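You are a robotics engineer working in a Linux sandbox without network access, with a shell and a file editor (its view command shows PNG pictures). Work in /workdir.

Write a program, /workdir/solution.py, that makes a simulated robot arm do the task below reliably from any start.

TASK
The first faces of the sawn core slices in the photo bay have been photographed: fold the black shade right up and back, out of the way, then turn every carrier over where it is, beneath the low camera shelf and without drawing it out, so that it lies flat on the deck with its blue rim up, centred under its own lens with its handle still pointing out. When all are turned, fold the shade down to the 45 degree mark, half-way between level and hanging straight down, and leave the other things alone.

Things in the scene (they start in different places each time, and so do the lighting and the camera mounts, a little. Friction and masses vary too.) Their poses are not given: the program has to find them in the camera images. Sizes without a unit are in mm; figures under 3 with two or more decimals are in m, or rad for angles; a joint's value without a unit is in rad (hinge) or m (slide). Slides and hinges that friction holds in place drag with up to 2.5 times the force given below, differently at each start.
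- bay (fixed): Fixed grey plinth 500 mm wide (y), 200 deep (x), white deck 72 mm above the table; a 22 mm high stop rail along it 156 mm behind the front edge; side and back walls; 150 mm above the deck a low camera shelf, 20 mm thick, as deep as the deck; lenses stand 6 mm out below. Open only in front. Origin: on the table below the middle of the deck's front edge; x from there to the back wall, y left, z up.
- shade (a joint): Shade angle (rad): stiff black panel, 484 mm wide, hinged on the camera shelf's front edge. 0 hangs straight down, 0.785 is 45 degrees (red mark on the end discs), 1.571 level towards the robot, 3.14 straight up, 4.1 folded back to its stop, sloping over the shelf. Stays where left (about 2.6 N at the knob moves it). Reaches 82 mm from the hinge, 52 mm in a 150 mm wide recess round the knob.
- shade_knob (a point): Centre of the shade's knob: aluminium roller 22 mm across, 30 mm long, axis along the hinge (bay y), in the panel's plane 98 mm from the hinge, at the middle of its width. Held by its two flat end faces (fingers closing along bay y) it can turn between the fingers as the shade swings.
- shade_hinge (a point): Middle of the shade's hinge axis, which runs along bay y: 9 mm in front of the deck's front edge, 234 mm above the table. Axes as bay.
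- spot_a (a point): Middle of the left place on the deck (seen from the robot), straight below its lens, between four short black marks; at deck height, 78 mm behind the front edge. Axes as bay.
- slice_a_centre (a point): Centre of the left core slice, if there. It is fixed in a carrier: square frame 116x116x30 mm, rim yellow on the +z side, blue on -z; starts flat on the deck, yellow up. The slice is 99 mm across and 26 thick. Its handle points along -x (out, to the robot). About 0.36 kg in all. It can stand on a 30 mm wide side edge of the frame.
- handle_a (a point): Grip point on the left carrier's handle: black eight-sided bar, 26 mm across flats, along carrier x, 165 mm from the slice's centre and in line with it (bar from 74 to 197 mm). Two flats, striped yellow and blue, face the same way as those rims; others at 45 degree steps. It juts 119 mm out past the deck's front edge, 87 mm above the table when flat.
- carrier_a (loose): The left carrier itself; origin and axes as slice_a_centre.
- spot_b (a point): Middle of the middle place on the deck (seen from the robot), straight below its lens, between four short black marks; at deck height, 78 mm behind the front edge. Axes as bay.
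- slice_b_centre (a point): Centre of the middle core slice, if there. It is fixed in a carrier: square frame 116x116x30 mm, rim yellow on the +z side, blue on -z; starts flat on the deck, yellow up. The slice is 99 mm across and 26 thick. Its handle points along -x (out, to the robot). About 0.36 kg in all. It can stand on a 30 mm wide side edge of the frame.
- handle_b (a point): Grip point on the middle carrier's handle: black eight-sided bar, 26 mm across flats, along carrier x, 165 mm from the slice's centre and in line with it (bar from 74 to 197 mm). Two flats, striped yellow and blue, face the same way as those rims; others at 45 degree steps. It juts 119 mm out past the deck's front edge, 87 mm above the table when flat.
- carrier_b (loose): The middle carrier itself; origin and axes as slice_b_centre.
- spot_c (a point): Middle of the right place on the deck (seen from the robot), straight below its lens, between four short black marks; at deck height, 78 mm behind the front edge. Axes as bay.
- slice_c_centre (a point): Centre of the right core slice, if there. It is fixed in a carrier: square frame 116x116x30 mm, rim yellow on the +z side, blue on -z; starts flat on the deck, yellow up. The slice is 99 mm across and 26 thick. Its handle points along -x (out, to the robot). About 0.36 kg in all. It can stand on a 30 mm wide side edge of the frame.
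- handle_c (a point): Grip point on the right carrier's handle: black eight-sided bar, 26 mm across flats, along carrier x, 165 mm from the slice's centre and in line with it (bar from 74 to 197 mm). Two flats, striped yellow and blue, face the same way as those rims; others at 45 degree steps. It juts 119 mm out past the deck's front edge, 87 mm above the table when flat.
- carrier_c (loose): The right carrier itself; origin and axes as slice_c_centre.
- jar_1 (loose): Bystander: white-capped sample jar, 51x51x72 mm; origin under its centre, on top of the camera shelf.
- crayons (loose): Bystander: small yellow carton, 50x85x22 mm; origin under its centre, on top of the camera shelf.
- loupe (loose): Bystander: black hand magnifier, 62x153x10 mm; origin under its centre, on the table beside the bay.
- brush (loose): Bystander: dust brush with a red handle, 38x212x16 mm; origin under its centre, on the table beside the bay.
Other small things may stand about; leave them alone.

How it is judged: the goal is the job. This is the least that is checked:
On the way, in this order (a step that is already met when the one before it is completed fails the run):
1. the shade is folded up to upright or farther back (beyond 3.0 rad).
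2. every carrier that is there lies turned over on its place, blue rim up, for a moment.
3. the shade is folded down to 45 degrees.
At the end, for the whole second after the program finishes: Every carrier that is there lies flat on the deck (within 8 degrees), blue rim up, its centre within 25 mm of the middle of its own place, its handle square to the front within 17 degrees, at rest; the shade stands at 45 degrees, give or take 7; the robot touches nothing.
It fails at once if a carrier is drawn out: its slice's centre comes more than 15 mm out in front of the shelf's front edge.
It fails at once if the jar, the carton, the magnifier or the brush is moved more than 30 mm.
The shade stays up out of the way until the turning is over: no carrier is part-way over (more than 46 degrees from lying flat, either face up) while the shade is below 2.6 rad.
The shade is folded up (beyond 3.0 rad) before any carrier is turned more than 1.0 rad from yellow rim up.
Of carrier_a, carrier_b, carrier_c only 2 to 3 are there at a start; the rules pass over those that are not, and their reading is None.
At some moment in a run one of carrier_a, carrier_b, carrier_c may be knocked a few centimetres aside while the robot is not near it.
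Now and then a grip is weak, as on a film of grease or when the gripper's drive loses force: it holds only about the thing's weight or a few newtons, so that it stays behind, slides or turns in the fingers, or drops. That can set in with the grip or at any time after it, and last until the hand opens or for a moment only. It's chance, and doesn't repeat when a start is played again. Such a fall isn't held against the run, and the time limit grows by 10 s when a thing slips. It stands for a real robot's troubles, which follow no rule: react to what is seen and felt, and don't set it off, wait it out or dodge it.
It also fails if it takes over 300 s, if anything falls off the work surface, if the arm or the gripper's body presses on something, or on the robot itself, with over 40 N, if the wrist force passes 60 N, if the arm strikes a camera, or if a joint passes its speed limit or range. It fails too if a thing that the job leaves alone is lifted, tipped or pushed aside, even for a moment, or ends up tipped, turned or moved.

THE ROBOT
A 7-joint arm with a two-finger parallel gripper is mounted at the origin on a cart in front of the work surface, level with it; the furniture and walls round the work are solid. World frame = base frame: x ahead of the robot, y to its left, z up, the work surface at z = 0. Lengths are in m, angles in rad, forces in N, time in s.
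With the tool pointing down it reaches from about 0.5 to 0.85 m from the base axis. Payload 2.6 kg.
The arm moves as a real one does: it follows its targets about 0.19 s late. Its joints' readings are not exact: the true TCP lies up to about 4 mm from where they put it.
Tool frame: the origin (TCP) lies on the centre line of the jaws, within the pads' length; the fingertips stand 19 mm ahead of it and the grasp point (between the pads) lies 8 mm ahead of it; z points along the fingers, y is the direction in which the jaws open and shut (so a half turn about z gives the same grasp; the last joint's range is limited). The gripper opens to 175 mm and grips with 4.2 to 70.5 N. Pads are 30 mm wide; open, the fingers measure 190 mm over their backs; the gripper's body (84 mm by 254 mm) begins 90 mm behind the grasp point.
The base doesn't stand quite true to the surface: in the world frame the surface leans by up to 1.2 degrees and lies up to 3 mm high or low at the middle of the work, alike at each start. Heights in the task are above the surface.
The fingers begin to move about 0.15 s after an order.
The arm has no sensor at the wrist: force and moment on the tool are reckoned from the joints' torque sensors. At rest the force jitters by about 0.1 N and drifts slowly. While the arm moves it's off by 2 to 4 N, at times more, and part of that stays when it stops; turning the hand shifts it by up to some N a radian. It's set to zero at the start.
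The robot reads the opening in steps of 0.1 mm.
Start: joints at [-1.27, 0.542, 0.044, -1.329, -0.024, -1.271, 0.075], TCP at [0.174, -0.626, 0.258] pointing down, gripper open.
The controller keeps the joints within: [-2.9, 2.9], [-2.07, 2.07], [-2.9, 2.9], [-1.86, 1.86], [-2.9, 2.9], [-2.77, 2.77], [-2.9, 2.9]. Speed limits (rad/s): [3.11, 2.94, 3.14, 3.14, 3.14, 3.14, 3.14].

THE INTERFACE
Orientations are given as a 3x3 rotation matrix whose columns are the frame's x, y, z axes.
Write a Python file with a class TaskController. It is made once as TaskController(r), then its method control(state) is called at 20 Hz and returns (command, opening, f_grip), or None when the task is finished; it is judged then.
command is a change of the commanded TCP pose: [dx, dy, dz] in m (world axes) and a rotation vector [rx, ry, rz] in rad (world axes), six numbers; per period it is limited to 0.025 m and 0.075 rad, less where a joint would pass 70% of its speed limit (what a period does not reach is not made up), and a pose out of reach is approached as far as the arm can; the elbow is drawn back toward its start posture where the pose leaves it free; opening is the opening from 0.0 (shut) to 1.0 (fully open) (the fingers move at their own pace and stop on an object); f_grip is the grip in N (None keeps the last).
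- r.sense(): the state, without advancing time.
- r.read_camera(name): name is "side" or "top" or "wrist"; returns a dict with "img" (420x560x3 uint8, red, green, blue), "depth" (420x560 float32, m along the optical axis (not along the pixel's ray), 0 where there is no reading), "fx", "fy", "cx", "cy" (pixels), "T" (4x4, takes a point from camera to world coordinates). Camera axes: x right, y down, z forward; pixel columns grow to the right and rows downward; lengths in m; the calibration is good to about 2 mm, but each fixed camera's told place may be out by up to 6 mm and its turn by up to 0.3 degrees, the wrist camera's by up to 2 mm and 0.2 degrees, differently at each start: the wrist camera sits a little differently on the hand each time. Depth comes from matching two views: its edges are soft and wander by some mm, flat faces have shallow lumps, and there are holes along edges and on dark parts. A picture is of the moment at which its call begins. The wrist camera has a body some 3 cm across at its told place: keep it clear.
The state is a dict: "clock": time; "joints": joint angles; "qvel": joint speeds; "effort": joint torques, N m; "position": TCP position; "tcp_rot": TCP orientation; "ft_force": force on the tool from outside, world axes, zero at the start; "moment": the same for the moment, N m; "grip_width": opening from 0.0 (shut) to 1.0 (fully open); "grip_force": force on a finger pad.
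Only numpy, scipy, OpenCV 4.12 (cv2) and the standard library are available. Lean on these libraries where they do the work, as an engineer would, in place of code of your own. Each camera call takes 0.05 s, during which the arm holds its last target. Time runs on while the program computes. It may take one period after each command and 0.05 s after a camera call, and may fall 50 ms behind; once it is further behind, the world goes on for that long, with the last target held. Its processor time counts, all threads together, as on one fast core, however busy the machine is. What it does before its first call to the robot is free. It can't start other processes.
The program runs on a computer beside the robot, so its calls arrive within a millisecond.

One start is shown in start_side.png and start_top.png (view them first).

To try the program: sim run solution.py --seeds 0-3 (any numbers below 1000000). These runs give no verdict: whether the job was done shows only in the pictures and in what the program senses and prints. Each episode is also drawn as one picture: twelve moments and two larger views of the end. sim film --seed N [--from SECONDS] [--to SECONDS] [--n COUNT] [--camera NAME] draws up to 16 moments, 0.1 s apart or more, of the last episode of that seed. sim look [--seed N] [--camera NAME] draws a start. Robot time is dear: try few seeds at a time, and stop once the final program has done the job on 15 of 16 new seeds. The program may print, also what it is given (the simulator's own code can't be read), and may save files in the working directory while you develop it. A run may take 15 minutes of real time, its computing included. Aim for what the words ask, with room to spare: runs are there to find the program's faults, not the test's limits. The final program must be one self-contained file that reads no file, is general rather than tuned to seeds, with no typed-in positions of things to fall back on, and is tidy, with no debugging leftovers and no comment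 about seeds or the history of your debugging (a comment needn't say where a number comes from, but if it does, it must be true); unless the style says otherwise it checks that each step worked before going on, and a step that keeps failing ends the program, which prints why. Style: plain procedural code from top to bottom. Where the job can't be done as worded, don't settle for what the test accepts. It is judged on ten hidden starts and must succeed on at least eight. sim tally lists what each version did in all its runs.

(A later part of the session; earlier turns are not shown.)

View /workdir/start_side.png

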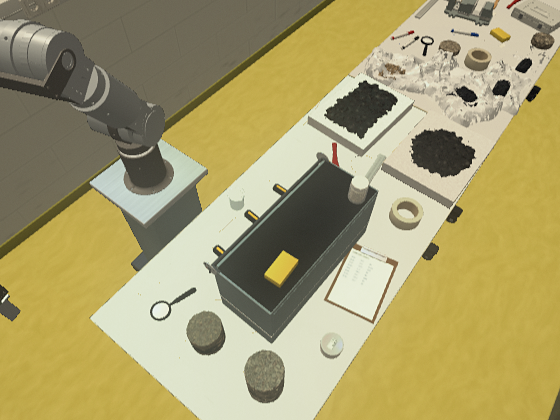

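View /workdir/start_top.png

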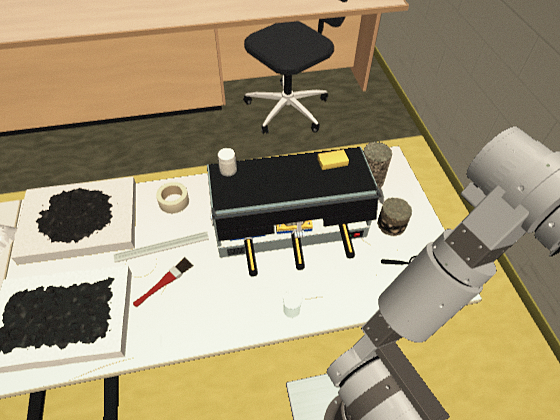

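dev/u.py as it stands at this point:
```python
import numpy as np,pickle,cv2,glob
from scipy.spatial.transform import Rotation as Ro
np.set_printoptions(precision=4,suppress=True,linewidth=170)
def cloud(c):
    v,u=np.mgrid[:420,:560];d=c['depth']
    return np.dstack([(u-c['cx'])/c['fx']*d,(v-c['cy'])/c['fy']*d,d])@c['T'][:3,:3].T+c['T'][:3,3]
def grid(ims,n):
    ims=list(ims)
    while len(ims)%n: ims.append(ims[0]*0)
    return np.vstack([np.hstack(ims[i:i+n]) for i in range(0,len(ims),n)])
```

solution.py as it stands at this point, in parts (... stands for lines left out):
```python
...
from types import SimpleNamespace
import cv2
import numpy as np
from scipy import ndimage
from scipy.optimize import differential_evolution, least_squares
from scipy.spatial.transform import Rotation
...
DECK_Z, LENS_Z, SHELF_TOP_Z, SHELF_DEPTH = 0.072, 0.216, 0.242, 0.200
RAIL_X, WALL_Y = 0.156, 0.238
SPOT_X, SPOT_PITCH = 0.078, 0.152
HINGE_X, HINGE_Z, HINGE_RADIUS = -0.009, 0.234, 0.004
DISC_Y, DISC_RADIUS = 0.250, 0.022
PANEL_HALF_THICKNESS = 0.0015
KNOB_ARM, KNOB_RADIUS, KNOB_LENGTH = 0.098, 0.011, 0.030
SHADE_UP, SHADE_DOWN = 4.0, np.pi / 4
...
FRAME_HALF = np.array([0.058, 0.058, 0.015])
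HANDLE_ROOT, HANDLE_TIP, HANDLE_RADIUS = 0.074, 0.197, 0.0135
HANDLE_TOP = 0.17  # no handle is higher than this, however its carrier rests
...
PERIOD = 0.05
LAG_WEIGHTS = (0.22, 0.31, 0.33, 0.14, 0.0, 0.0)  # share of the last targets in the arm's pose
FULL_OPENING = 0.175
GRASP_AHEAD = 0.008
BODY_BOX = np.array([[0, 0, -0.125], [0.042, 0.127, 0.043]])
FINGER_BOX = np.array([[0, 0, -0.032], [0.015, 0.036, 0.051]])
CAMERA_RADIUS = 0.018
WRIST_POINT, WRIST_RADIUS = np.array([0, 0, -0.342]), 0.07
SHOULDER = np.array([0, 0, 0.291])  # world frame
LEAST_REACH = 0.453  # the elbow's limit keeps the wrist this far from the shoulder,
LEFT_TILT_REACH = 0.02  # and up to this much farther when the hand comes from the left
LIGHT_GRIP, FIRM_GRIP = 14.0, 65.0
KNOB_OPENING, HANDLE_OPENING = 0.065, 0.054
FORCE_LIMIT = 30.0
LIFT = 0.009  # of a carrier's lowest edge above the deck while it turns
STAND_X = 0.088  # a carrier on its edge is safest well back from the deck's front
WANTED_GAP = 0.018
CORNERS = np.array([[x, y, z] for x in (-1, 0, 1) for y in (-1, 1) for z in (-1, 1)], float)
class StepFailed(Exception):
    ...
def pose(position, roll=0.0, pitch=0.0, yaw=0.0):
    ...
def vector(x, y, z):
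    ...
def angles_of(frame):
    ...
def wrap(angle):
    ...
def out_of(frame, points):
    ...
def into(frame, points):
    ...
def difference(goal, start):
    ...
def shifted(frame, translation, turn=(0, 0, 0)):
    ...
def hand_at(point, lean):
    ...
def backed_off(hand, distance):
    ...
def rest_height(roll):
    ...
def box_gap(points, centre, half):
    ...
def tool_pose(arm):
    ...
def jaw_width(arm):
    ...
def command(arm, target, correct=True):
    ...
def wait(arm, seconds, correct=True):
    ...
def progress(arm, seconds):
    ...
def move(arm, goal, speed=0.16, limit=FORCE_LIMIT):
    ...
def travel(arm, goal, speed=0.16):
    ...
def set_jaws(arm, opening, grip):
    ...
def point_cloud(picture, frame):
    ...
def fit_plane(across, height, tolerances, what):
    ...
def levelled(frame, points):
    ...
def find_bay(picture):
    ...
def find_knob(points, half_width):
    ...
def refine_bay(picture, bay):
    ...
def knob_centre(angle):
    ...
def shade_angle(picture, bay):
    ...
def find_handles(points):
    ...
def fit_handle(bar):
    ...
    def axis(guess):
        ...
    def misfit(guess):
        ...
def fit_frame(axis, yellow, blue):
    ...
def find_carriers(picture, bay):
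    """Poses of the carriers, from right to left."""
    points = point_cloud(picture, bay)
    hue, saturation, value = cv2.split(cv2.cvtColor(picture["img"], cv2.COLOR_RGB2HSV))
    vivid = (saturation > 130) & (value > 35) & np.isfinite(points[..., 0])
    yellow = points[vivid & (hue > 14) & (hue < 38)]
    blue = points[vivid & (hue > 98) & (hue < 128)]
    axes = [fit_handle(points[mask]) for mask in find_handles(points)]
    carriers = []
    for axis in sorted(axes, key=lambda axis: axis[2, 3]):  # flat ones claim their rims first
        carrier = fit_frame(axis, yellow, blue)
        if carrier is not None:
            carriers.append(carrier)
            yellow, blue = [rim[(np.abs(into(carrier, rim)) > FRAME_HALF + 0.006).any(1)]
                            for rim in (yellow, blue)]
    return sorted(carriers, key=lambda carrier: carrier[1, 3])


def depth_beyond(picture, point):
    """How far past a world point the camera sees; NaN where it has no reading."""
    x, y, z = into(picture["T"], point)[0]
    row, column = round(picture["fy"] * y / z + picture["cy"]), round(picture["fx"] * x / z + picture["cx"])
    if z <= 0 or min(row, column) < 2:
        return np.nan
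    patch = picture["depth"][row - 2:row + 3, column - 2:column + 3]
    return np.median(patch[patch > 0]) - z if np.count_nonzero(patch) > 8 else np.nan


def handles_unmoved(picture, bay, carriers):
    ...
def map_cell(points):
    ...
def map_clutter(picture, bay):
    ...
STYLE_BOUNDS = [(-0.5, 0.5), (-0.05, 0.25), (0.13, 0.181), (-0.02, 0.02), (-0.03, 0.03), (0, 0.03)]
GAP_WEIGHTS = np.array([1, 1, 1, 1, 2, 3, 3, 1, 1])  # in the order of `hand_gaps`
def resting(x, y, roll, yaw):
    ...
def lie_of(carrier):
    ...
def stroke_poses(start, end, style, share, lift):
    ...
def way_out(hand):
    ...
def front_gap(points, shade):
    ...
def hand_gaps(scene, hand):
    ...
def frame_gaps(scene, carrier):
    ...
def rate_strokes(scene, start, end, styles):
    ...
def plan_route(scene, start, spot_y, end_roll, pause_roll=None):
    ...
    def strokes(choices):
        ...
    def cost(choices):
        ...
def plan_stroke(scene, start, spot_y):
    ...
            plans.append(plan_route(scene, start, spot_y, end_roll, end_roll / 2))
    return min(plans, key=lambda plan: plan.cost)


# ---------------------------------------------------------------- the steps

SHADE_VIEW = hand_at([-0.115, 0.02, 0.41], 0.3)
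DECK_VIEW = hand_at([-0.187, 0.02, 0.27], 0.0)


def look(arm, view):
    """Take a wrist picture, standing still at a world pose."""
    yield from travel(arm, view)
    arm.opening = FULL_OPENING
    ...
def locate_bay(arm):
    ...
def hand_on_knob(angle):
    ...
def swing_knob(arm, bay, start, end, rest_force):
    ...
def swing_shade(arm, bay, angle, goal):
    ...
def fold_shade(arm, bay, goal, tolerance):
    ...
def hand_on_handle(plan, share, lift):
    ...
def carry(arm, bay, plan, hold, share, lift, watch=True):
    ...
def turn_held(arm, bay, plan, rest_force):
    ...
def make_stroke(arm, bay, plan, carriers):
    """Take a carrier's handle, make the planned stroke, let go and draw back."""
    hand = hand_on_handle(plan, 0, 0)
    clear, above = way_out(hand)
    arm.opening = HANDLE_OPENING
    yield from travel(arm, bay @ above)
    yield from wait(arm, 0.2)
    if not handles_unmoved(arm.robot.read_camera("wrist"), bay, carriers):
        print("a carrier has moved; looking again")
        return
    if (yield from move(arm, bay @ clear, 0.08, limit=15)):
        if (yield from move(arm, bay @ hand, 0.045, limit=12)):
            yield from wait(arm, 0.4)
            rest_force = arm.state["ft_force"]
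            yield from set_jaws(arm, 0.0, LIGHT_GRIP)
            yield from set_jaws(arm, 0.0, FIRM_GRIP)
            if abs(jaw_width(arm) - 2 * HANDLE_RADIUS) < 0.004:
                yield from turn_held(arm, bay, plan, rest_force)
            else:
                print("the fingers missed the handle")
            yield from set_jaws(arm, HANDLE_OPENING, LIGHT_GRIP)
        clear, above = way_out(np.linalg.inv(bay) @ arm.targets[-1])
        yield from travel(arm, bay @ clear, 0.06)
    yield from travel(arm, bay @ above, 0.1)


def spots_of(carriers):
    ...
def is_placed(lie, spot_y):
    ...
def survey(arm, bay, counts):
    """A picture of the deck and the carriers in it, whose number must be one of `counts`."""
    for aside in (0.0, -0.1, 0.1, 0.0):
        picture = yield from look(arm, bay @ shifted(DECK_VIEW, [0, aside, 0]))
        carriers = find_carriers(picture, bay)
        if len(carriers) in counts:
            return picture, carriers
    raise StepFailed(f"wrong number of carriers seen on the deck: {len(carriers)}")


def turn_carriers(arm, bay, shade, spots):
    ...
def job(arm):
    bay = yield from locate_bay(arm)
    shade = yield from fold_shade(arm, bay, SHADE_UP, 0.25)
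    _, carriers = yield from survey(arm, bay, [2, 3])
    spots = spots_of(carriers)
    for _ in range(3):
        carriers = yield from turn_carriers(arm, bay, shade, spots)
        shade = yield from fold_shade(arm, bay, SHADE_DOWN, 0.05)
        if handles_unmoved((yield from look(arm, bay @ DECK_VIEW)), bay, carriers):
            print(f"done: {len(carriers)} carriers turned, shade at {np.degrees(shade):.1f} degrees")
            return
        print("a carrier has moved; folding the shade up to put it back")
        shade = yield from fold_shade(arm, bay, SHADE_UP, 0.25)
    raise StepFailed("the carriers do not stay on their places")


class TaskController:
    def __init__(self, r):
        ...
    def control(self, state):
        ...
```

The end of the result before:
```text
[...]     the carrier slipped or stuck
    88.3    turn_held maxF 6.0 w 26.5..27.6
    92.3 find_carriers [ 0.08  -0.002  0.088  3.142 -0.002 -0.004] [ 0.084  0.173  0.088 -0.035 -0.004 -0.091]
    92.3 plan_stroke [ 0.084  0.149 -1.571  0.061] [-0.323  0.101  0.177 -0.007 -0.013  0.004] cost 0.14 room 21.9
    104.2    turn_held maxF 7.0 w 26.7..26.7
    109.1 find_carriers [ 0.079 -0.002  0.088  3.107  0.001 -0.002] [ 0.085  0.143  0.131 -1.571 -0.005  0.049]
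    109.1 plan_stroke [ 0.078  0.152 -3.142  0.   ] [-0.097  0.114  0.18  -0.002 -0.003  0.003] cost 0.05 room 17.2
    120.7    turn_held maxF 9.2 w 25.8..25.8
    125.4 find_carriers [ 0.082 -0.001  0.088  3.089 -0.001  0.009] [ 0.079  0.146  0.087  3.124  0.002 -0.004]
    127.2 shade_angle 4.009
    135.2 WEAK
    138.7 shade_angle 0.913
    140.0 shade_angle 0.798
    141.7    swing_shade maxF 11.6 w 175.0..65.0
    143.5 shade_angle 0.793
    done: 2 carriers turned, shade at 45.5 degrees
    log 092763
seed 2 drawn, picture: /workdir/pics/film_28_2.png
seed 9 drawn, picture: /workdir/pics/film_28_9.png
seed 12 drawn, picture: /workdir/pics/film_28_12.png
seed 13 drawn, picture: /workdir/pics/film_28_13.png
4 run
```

```bash
cd /workdir/dev; cat > t5.py <<'E'
import sys;sys.path.insert(0,'..')
from u import *
import solution as S
ims=[]
for k,ts in(('387352',(120.3,121.7,123.7)),('092763',(63.3,))):
    B,P,L=pickle.load(open('r/%s.pkl'%k,'rb'))
    for p in P:
        if min(abs(p['st']['clock']-t) for t in ts)>.2:continue
        pts=S.point_cloud(p,B);im=p['img'][...,::-1].copy();b=im.copy();b[np.isnan(pts[...,0])]=(255,0,255)
        for m in S.find_handles(pts): b[m]=np.random.randint(0,255,3);print(m.sum(),S.fit_handle(pts[m])[:3,3])
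        ims+=[cv2.resize(a[:200,80:480],None,fx=2,fy=2,interpolation=0) for a in(im,b)]
cv2.imwrite('o.png',grid(ims,2))
E
python3 t5.py
```

View /workdir/dev/o.png

```text
2883 [0.0752 0.0651 0.1317]
2336 [ 0.0784 -0.1546  0.0888]
2183 [0.0877 0.1632 0.0882]
3224 [0.0744 0.0662 0.1309]
2378 [0.0878 0.1627 0.0879]
2062 [ 0.0771 -0.1535  0.0884]
2816 [0.0756 0.0655 0.1316]
2396 [ 0.0787 -0.1552  0.0894]
2000 [0.0887 0.1632 0.0895]
2335 [0.0828 0.0115 0.1308]
2016 [0.0835 0.1717 0.0879]
```

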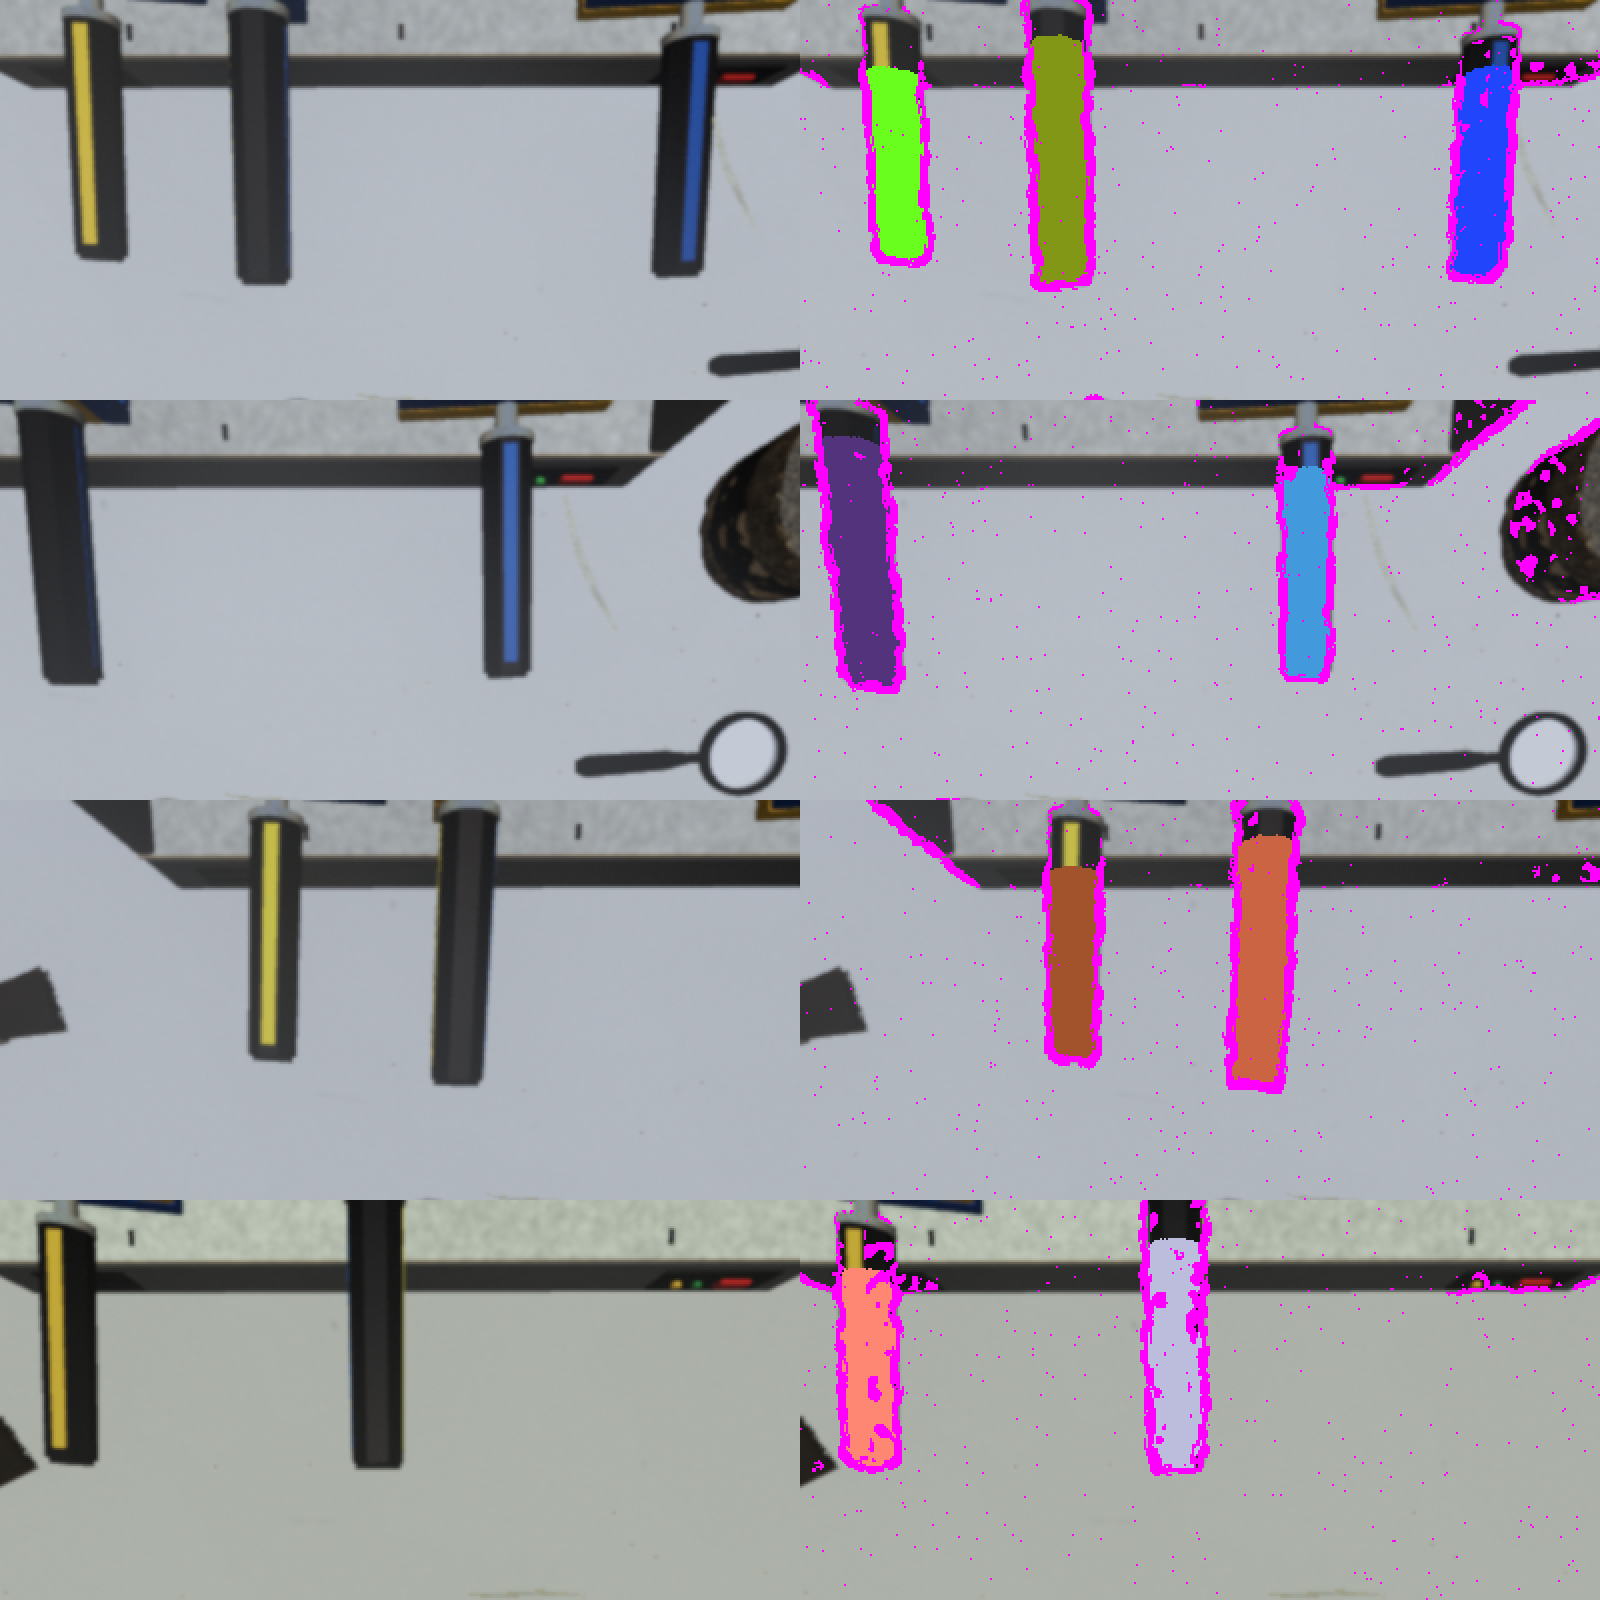

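```bash
cd /workdir; python3 - <<'E'
s=open('solution.py').read()
def R(a,b):
    global s
    assert a in s,a; s=s.replace(a,b)
R('DECK_VIEW = hand_at([-0.187, 0.02, 0.27], 0.0)','''DECK_VIEW = hand_at([-0.17, 0.02, 0.29], 0.09)
OBLIQUE_VIEWS = [shifted(DECK_VIEW, [-0.02, 0.13 * side, 0], [-0.35 * side, 0, 0]) for side in (-1, 1)]''')
R('''    for aside in (0.0, -0.1, 0.1, 0.0):
        picture = yield from look(arm, bay @ shifted(DECK_VIEW, [0, aside, 0]))''','''    for view in (DECK_VIEW, *OBLIQUE_VIEWS, DECK_VIEW):
        picture = yield from look(arm, bay @ view)''')
R('''    hue, saturation, value = cv2''','''    hue, saturation, _ = cv2''')
R('''(saturation > 130) & (value > 35) & np.isfinite''','''(np.ptp(picture["img"], axis=2) > 16) & np.isfinite''')
R('vivid & (hue > 14)','vivid & (saturation > 120) & (hue > 14)')
R('vivid & (hue > 98)','vivid & (saturation > 90) & (hue > 98)')
open('solution.py','w').write(s)
E
cd dev; cat > t6.py <<'E'
import sys;sys.path.insert(0,'..')
from u import *
import solution as S,k as K
np.set_printoptions(precision=2)
ims=[]
for f in sorted(glob.glob('r/*.pkl')):
    B,P,L=pickle.load(open(f,'rb'));print('\n',f);n=0
    for p in P[1:]:
        if np.linalg.norm((S.into(B,p['st']['position'])[0]-S.DECK_VIEW[:3,3])[::2])>.04:continue
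        C=S.find_carriers(p,B);print(' ',round(p['st']['clock']),np.array([S.angles_of(c)[0] for c in C]),end='')
        if n==0 and max(c[2,3] for c in C)>.12:
            n=1;h,s,v=cv2.split(cv2.cvtColor(p['img'],cv2.COLOR_RGB2HSV));vv=np.ptp(p['img'],axis=2)>16;im=p['img'][...,::-1].copy()
            im[vv&(s>120)&(h>14)&(h<38)]=(0,255,255);im[vv&(s>90)&(h>98)&(h<128)]=(255,100,0);ims.append(im[:220])
cv2.imwrite('o.png',grid(ims,3))
def best(T):
    r=K.need(T[:3,3],T[:3,:3],1);ks=[k for k in r if -1.45<k<=0 and np.isfinite(r[k][3])];return max(r[k][3] for k in ks)
for bx,by,yaw in[(.545,0,-.12),(.545,.0,.12),(.545,.1,.12),(.545,.1,-.12)]:
    b=S.pose([bx,by,0],.018,-.011,yaw);print(np.array([best(b@T) for T in(S.DECK_VIEW,*S.OBLIQUE_VIEWS)]))
E
python3 t6.py
```

View /workdir/dev/o.png

```text

 r/092763.pkl
  26 [ 0.   -0.02]  27 [-0.   -0.03]  47 [ 0.   -0.03]  63 [-0.03]  65 [ 1.55 -0.03]  81 [ 3.12 -0.02]  92 [ 3.12 -0.03]  109 [ 3.12 -1.59]  125 [3.09 3.11]  145 [3.14 3.14]
 r/092888.pkl
  25 [0. 0. 0.]  26 [0. 0. 0.]  44 [1.57 0.   0.  ]  57 [ 0.   -0.02  0.  ]  74 [-1.54 -0.02  0.  ]  91 [ 3.14 -0.02 -0.  ]  108 [3.12 1.57 0.  ]  124 [3.14 3.14 0.  ]  139 [3.14 3.14 0.02]  152 [3.14 3.14 0.02]  169 [-3.14  3.14  1.52]  185 [3.14 3.14 3.14]  205 [3.14 3.14 3.14]
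 r/097786.pkl
  24 [0. 0.]  25 [0. 0.]  42 [ 1.5  -0.02]  59 [3.14 0.  ]  76 [3.14 1.52]  92 [3.14 3.14]  112 [ 3.14 -3.14]
 r/245944.pkl
  33 [ 0.03  0.02 -0.02]  34 [ 0.05  0.02 -0.05]  50 [-0.07  0.    0.  ]  67 [ 1.59  0.03 -0.02]  84 [ 3.14  0.02 -0.02]  97 [ 3.11 -0.   -0.02]  114 [3.14 1.48 0.  ]  130 [ 3.12 -3.12  0.  ]  150 [ 3.14 -3.12 -0.05]  167 [ 3.11  3.14 -1.61]  184 [3.14 3.14 3.12]  204 [3.14 3.14 3.14]
 r/276620.pkl
  25 [ 0.   -0.03]  27 [ 0.   -0.05]  43 [ 1.57 -0.05]  60 [-3.14 -0.03]  77 [-3.14 -1.64]  93 [-3.14  3.14]  113 [3.14 3.14]
 r/291169.pkl
  25 [-0.    0.02  0.  ]  26 [-0.02  0.02  0.  ]  48 [0. 0. 0.]  66 [1.59 0.02 0.  ]  83 [3.09 0.02 0.  ]  94 [ 3.09 -0.05 -0.  ]  111 [3.09 1.64 0.  ]  127 [ 3.11  3.14 -0.  ]  145 [3.07 3.14 0.03]  162 [ 3.07 -3.12  1.57]  178 [3.07 3.12 3.14]  198 [3.14 3.14 3.14]
 r/329972.pkl
  25 [0. 0.]  26 [0.02 0.  ]  44 [1.62 0.  ]  60 [3.14 0.  ]  77 [3.14 1.55]  93 [-3.14  3.14]  113 [3.14 3.14]
 r/352413.pkl
  25 [ 0.   -0.02]  26 [ 0.   -0.02]  44 [ 1.64 -0.02]  60 [ 3.14 -0.02]  77 [ 3.14 -1.57]  93 [3.14 3.14]  113 [3.14 3.14]
 r/387352.pkl
  32 [ 0.05 -0.02  0.02]  34 [ 0.03 -0.02  0.03]  49 [-0.   -0.05  0.05]  68 [ 0.02 -0.03 -0.  ]  86 [-1.52 -0.03  0.  ]  103 [-3.12 -0.03  0.  ]  120 [-3.11 -1.61 -0.  ]  122 [ 3.14 -1.64 -0.12]  124 [-3.11  0.  ]  125 [-3.11 -1.62  0.  ][-1.84 -1.82 -1.65]
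[-1.84 -1.65 -1.85]
[-1.82 -1.76 -1.69]
[-1.79 -1.92 -1.48]
```

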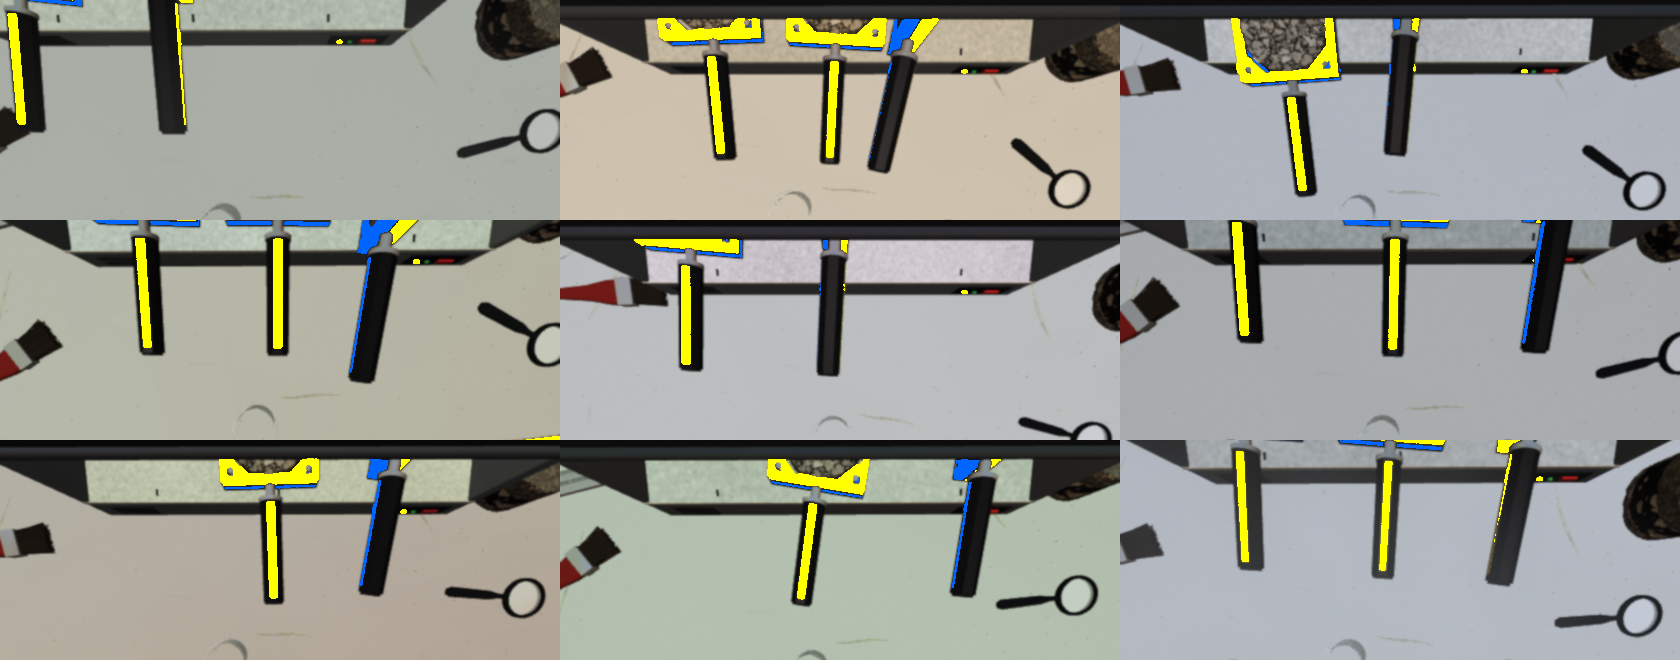

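```bash
cd /workdir; python3 - <<'E'
s=open('solution.py').read()
def R(a,b):
    global s
    assert a in s,a; s=s.replace(a,b)
R('[-0.02, 0.13 * side, 0], [-0.35 * side, 0, 0]) for side in (-1, 1)]','[0, 0.13 * side, 0], [-0.35 * side, 0, 0]) for side in (1, -1)]')
R('''            print(f"done: {len(carriers)} carriers turned, shade at {np.degrees(shade):.1f} degrees")''','''            off = max(np.hypot(c[0, 3] - SPOT_X, c[1, 3] - y) for c, y in zip(carriers, spots))
            print(f"done: {len(carriers)} carriers turned, at most {1000 * off:.0f} mm off their places; "
                  f"shade at {np.degrees(shade):.1f} degrees")''')
R('''    row, column = round(picture["fy"] * y / z + picture["cy"]), round(picture["fx"] * x / z + picture["cx"])
''','''    row = round(picture["fy"] * y / z + picture["cy"])
    column = round(picture["fx"] * x / z + picture["cx"])
''')
R('''    if (yield from move(arm, bay @ clear, 0.08, limit=15)):
        if (yield from move(arm, bay @ hand, 0.045, limit=12)):
''','''    if not (yield from move(arm, bay @ clear, 0.08, limit=15)):
        print("the hand met something on its way down")
    else:
        if not (yield from move(arm, bay @ hand, 0.045, limit=12)):
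            print("the hand met something at the handle")
        else:
''')
open('solution.py','w').write(s)
E
sed -n '/the steps/,$p' solution.py; sim run solution.py --seeds 100-103
```

```text
# ---------------------------------------------------------------- the steps

SHADE_VIEW = hand_at([-0.115, 0.02, 0.41], 0.3)
DECK_VIEW = hand_at([-0.17, 0.02, 0.29], 0.09)
OBLIQUE_VIEWS = [shifted(DECK_VIEW, [0, 0.13 * side, 0], [-0.35 * side, 0, 0]) for side in (1, -1)]


def look(arm, view):
    """Take a wrist picture, standing still at a world pose."""
    yield from travel(arm, view)
    arm.opening = FULL_OPENING
    yield from wait(arm, 0.7)
    return arm.robot.read_camera("wrist")


def locate_bay(arm):
    bay = find_bay(arm.robot.read_camera("top"))
    start, view = tool_pose(arm), bay @ SHADE_VIEW
    step = difference(view, start)
    yield from travel(arm, shifted(start, [0, 0, step[2]]), 0.22)
    yield from travel(arm, shifted(start, step[:3] * [1, 0.4, 1], step[3:] / 2), 0.26)
    yield from travel(arm, view, 0.24)
    return refine_bay((yield from look(arm, view)), bay)


def hand_on_knob(angle):
    """While the shade hangs low the hand leans out, so that its body clears the hinge."""
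    return hand_at(knob_centre(angle), max(0.52 - angle, 0.385 - angle / 2, -0.1)) @ pose([-0.003, 0, 0])


def swing_knob(arm, bay, start, end, rest_force):
    """Carry the knob round the hinge, giving way across the arc. False if it is lost or stuck."""
    give = into(bay, arm.targets[-1][:3, 3])[0] - hand_on_knob(start)[:3, 3]
    for share in progress(arm, 0.6 + 2.0 * abs(end - start)):
        angle = start + share * (end - start)
        force = (arm.state["ft_force"] - rest_force) @ bay[:3, :3]
        if jaw_width(arm) < KNOB_LENGTH - 0.004 or np.linalg.norm(force) > FORCE_LIMIT:
            return False
        across = np.array([[np.sin(angle), 0, np.cos(angle)], [0, 1, 0]])
        strain = across @ force
        give += 0.00004 * (strain - np.clip(strain, -3, 3)) @ across
        yield command(arm, bay @ shifted(hand_on_knob(angle), give), correct=False)
    yield from wait(arm, 0.4, correct=False)
    return True


def swing_shade(arm, bay, angle, goal):
    """Take the knob, swing the shade from `angle` towards `goal`, let go and draw back."""
    hand = bay @ hand_on_knob(angle)
    arm.opening = KNOB_OPENING
    yield from travel(arm, backed_off(hand, 0.08))
    if (yield from move(arm, hand, 0.05, limit=15)):
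        yield from wait(arm, 0.5)
        rest_force = arm.state["ft_force"]
        yield from set_jaws(arm, 0.0, LIGHT_GRIP)
        for _ in range(3):
            if not (yield from swing_knob(arm, bay, angle, goal, rest_force)):
                print("the knob slipped or stuck")
                break
            try:
                angle = shade_angle(arm.robot.read_camera("wrist"), bay)
            except StepFailed:  # the hand hides the knob; it is looked at again from farther off
                break
            if not 0.02 < abs(angle - goal) < 0.3:
                break
        yield command(arm, tool_pose(arm), correct=False)
        yield from set_jaws(arm, KNOB_OPENING, LIGHT_GRIP)
    yield from travel(arm, backed_off(arm.targets[-1], 0.08), 0.1)


def fold_shade(arm, bay, goal, tolerance):
    """Bring the shade to an angle; returns the angle at which it is then seen."""
    for tries_left in range(5, -1, -1):
        angle = shade_angle((yield from look(arm, bay @ SHADE_VIEW)), bay)
        if abs(angle - goal) < tolerance:
            return angle
        if tries_left:
            yield from swing_shade(arm, bay, angle, goal)
    raise StepFailed(f"the shade stays at {angle:.2f} rad instead of {goal:.2f}")


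def hand_on_handle(plan, share, lift):
    return stroke_poses(plan.start, plan.end, plan.style, share, lift)[1]


def carry(arm, bay, plan, hold, share, lift, watch=True):
    """Take the held carrier to a share of its stroke and a lift, giving way if it touches.

    Returns False, having stopped, if it is stuck or, with `watch`, if the grip changes."""
    start, end = hold.place, np.array([share, lift])
    seconds = 0.5 + abs(share - start[0]) * (1.2 + 2.2 * abs(plan.end[3] - plan.start[3]))
    for done in progress(arm, seconds):
        force = arm.state["ft_force"] - hold.rest_force
        slipped = abs(jaw_width(arm) - hold.width) > 0.00065 or arm.state["grip_force"] < FIRM_GRIP / 2
        if (watch and slipped) or np.linalg.norm(force) > FORCE_LIMIT + (0 if watch else 8):
            return False
        hold.give = 0.99 * hold.give + 0.00006 * (force - np.clip(force, -12, 12))
        hold.place = start + done * (end - start)
        yield command(arm, shifted(bay @ hand_on_handle(plan, *hold.place), hold.give),
                      correct=np.linalg.norm(force) < 12)
    return True


def turn_held(arm, bay, plan, rest_force):
    """Lift, turn and set down. After a slip the carrier is laid down at the stroke's flatter end."""
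    hold = SimpleNamespace(place=np.zeros(2), give=np.zeros(3), width=jaw_width(arm),
                           rest_force=rest_force)
    for share, lift in ((0, LIFT), (1, LIFT), (1, -0.001)):
        if not (yield from carry(arm, bay, plan, hold, share, lift)):
            print("the carrier slipped or stuck")
            yield from wait(arm, 0.2, correct=False)
            if jaw_width(arm) > 1.6 * HANDLE_RADIUS:
                flatter = float(plan.end[2] < plan.start[2])
                if (yield from carry(arm, bay, plan, hold, flatter, hold.place[1], watch=False)):
                    yield from carry(arm, bay, plan, hold, flatter, 0, watch=False)
            break
    yield from wait(arm, 0.3, correct=False)


def make_stroke(arm, bay, plan, carriers):
    """Take a carrier's handle, make the planned stroke, let go and draw back."""
    hand = hand_on_handle(plan, 0, 0)
    clear, above = way_out(hand)
    arm.opening = HANDLE_OPENING
    yield from travel(arm, bay @ above)
    yield from wait(arm, 0.2)
    if not handles_unmoved(arm.robot.read_camera("wrist"), bay, carriers):
        print("a carrier has moved; looking again")
        return
    if not (yield from move(arm, bay @ clear, 0.08, limit=15)):
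        print("the hand met something on its way down")
    else:
        if not (yield from move(arm, bay @ hand, 0.045, limit=12)):
            print("the hand met something at the handle")
        else:
            yield from wait(arm, 0.4)
            rest_force = arm.state["ft_force"]
            yield from set_jaws(arm, 0.0, LIGHT_GRIP)
            yield from set_jaws(arm, 0.0, FIRM_GRIP)
            if abs(jaw_width(arm) - 2 * HANDLE_RADIUS) < 0.004:
                yield from turn_held(arm, bay, plan, rest_force)
            else:
                print("the fingers missed the handle")
            yield from set_jaws(arm, HANDLE_OPENING, LIGHT_GRIP)
        clear, above = way_out(np.linalg.inv(bay) @ arm.targets[-1])
        yield from travel(arm, bay @ clear, 0.06)
    yield from travel(arm, bay @ above, 0.1)


def spots_of(carriers):
    """The y of each carrier's own place."""
    spots = [np.clip(np.round(carrier[1, 3] / SPOT_PITCH), -1, 1) * SPOT_PITCH for carrier in carriers]
    if len(set(spots)) < len(spots):
        raise StepFailed(f"cannot match the {len(spots)} carriers seen to their places")
    return spots


def is_placed(lie, spot_y):
    x, y, _, roll, pitch, yaw = lie
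    return (abs(wrap(roll - np.pi)) < 0.07 and abs(pitch) < 0.07 and abs(yaw) < 0.12
            and np.hypot(x - SPOT_X, y - spot_y) < 0.012)


def survey(arm, bay, counts):
    """A picture of the deck and the carriers in it, whose number must be one of `counts`."""
    for view in (DECK_VIEW, *OBLIQUE_VIEWS, DECK_VIEW):
        picture = yield from look(arm, bay @ view)
        carriers = find_carriers(picture, bay)
        if len(carriers) in counts:
            return picture, carriers
    raise StepFailed(f"wrong number of carriers seen on the deck: {len(carriers)}")


def turn_carriers(arm, bay, shade, spots):
    """Make strokes until every carrier is seen turned over on its place; returns their poses."""
    for _ in range(20):
        picture, carriers = yield from survey(arm, bay, [len(spots)])
        lies = [lie_of(carrier) for carrier in carriers]
        waiting = [i for i, lie in enumerate(lies) if not is_placed(lie, spots[i])]
        if not waiting:
            return carriers
        scene = SimpleNamespace(shade=shade, clutter=map_clutter(picture, bay),
                                shoulder=into(bay, SHOULDER)[0],
                                camera=into(tool_pose(arm), picture["T"][:3, 3])[0])
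        plans = []
        for i in sorted(waiting, key=lambda i: -lies[i][2]):  # one that is part-way over goes first
            scene.others = carriers[:i] + carriers[i + 1:]
            plans.append(plan_stroke(scene, lies[i], spots[i]))
            if plans[-1].room > 0.002:
                break
        plan = max(plans, key=lambda plan: plan.room)
        if plan.room < -0.006:
            raise StepFailed("no room for the hand to turn the remaining carriers")
        yield from make_stroke(arm, bay, plan, carriers)
    raise StepFailed("the carriers do not end up turned over on their places")


def job(arm):
    bay = yield from locate_bay(arm)
    shade = yield from fold_shade(arm, bay, SHADE_UP, 0.25)
    _, carriers = yield from survey(arm, bay, [2, 3])
    spots = spots_of(carriers)
    for _ in range(3):
        carriers = yield from turn_carriers(arm, bay, shade, spots)
        shade = yield from fold_shade(arm, bay, SHADE_DOWN, 0.05)
        if handles_unmoved((yield from look(arm, bay @ DECK_VIEW)), bay, carriers):
            off = max(np.hypot(c[0, 3] - SPOT_X, c[1, 3] - y) for c, y in zip(carriers, spots))
            print(f"done: {len(carriers)} carriers turned, at most {1000 * off:.0f} mm off their places; "
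                  f"shade at {np.degrees(shade):.1f} degrees")
            return
        print("a carrier has moved; folding the shade up to put it back")
        shade = yield from fold_shade(arm, bay, SHADE_UP, 0.25)
    raise StepFailed("the carriers do not stay on their places")


class TaskController:
    def __init__(self, r):
        self.arm = SimpleNamespace(robot=r, state=r.sense(), opening=FULL_OPENING, grip=LIGHT_GRIP)
        self.arm.targets = [tool_pose(self.arm)] * len(LAG_WEIGHTS)
        self.steps = job(self.arm)

    def control(self, state):
        self.arm.state = state
        try:
            return next(self.steps, None)
        except StepFailed as reason:
            print(f"stopped: {reason}")
            return None
seed 100: ran (161.7 s, 3.75 s of it while the program computed)
  peaks (forces smoothed over 0.04 s; joint_speed as a share of its limit): {'wrist_N': 14.62, 'joint_speed': 0.67}
  printed:
    the carrier slipped or stuck
    done: 3 carriers turned, at most 6 mm off their places; shade at 45.5 degrees
seed 101: ran (114.63 s, 1.38 s of it while the program computed)
  peaks (forces smoothed over 0.04 s; joint_speed as a share of its limit): {'wrist_N': 10.49, 'joint_speed': 0.5}
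  printed:
    done: 2 carriers turned, at most 6 mm off their places; shade at 46.0 degrees
seed 102: ran (150.08 s, 2.68 s of it while the program computed)
  peaks (forces smoothed over 0.04 s; joint_speed as a share of its limit): {'wrist_N': 13.44, 'joint_speed': 0.63}
  printed:
    done: 3 carriers turned, at most 7 mm off their places; shade at 44.0 degrees
seed 103: ran (147.63 s, 2.23 s of it while the program computed)
  peaks (forces smoothed over 0.04 s; joint_speed as a share of its limit): {'wrist_N': 8.22, 'joint_speed': 0.55}
  printed:
    the carrier slipped or stuck
    done: 3 carriers turned, at most 3 mm off their places; shade at 44.4 degrees
seed 100 drawn, picture: /workdir/pics/film_32_100.png
seed 101 drawn, picture: /workdir/pics/film_32_101.png
seed 102 drawn, picture: /workdir/pics/film_32_102.png
seed 103 drawn, picture: /workdir/pics/film_32_103.png
4 run
```

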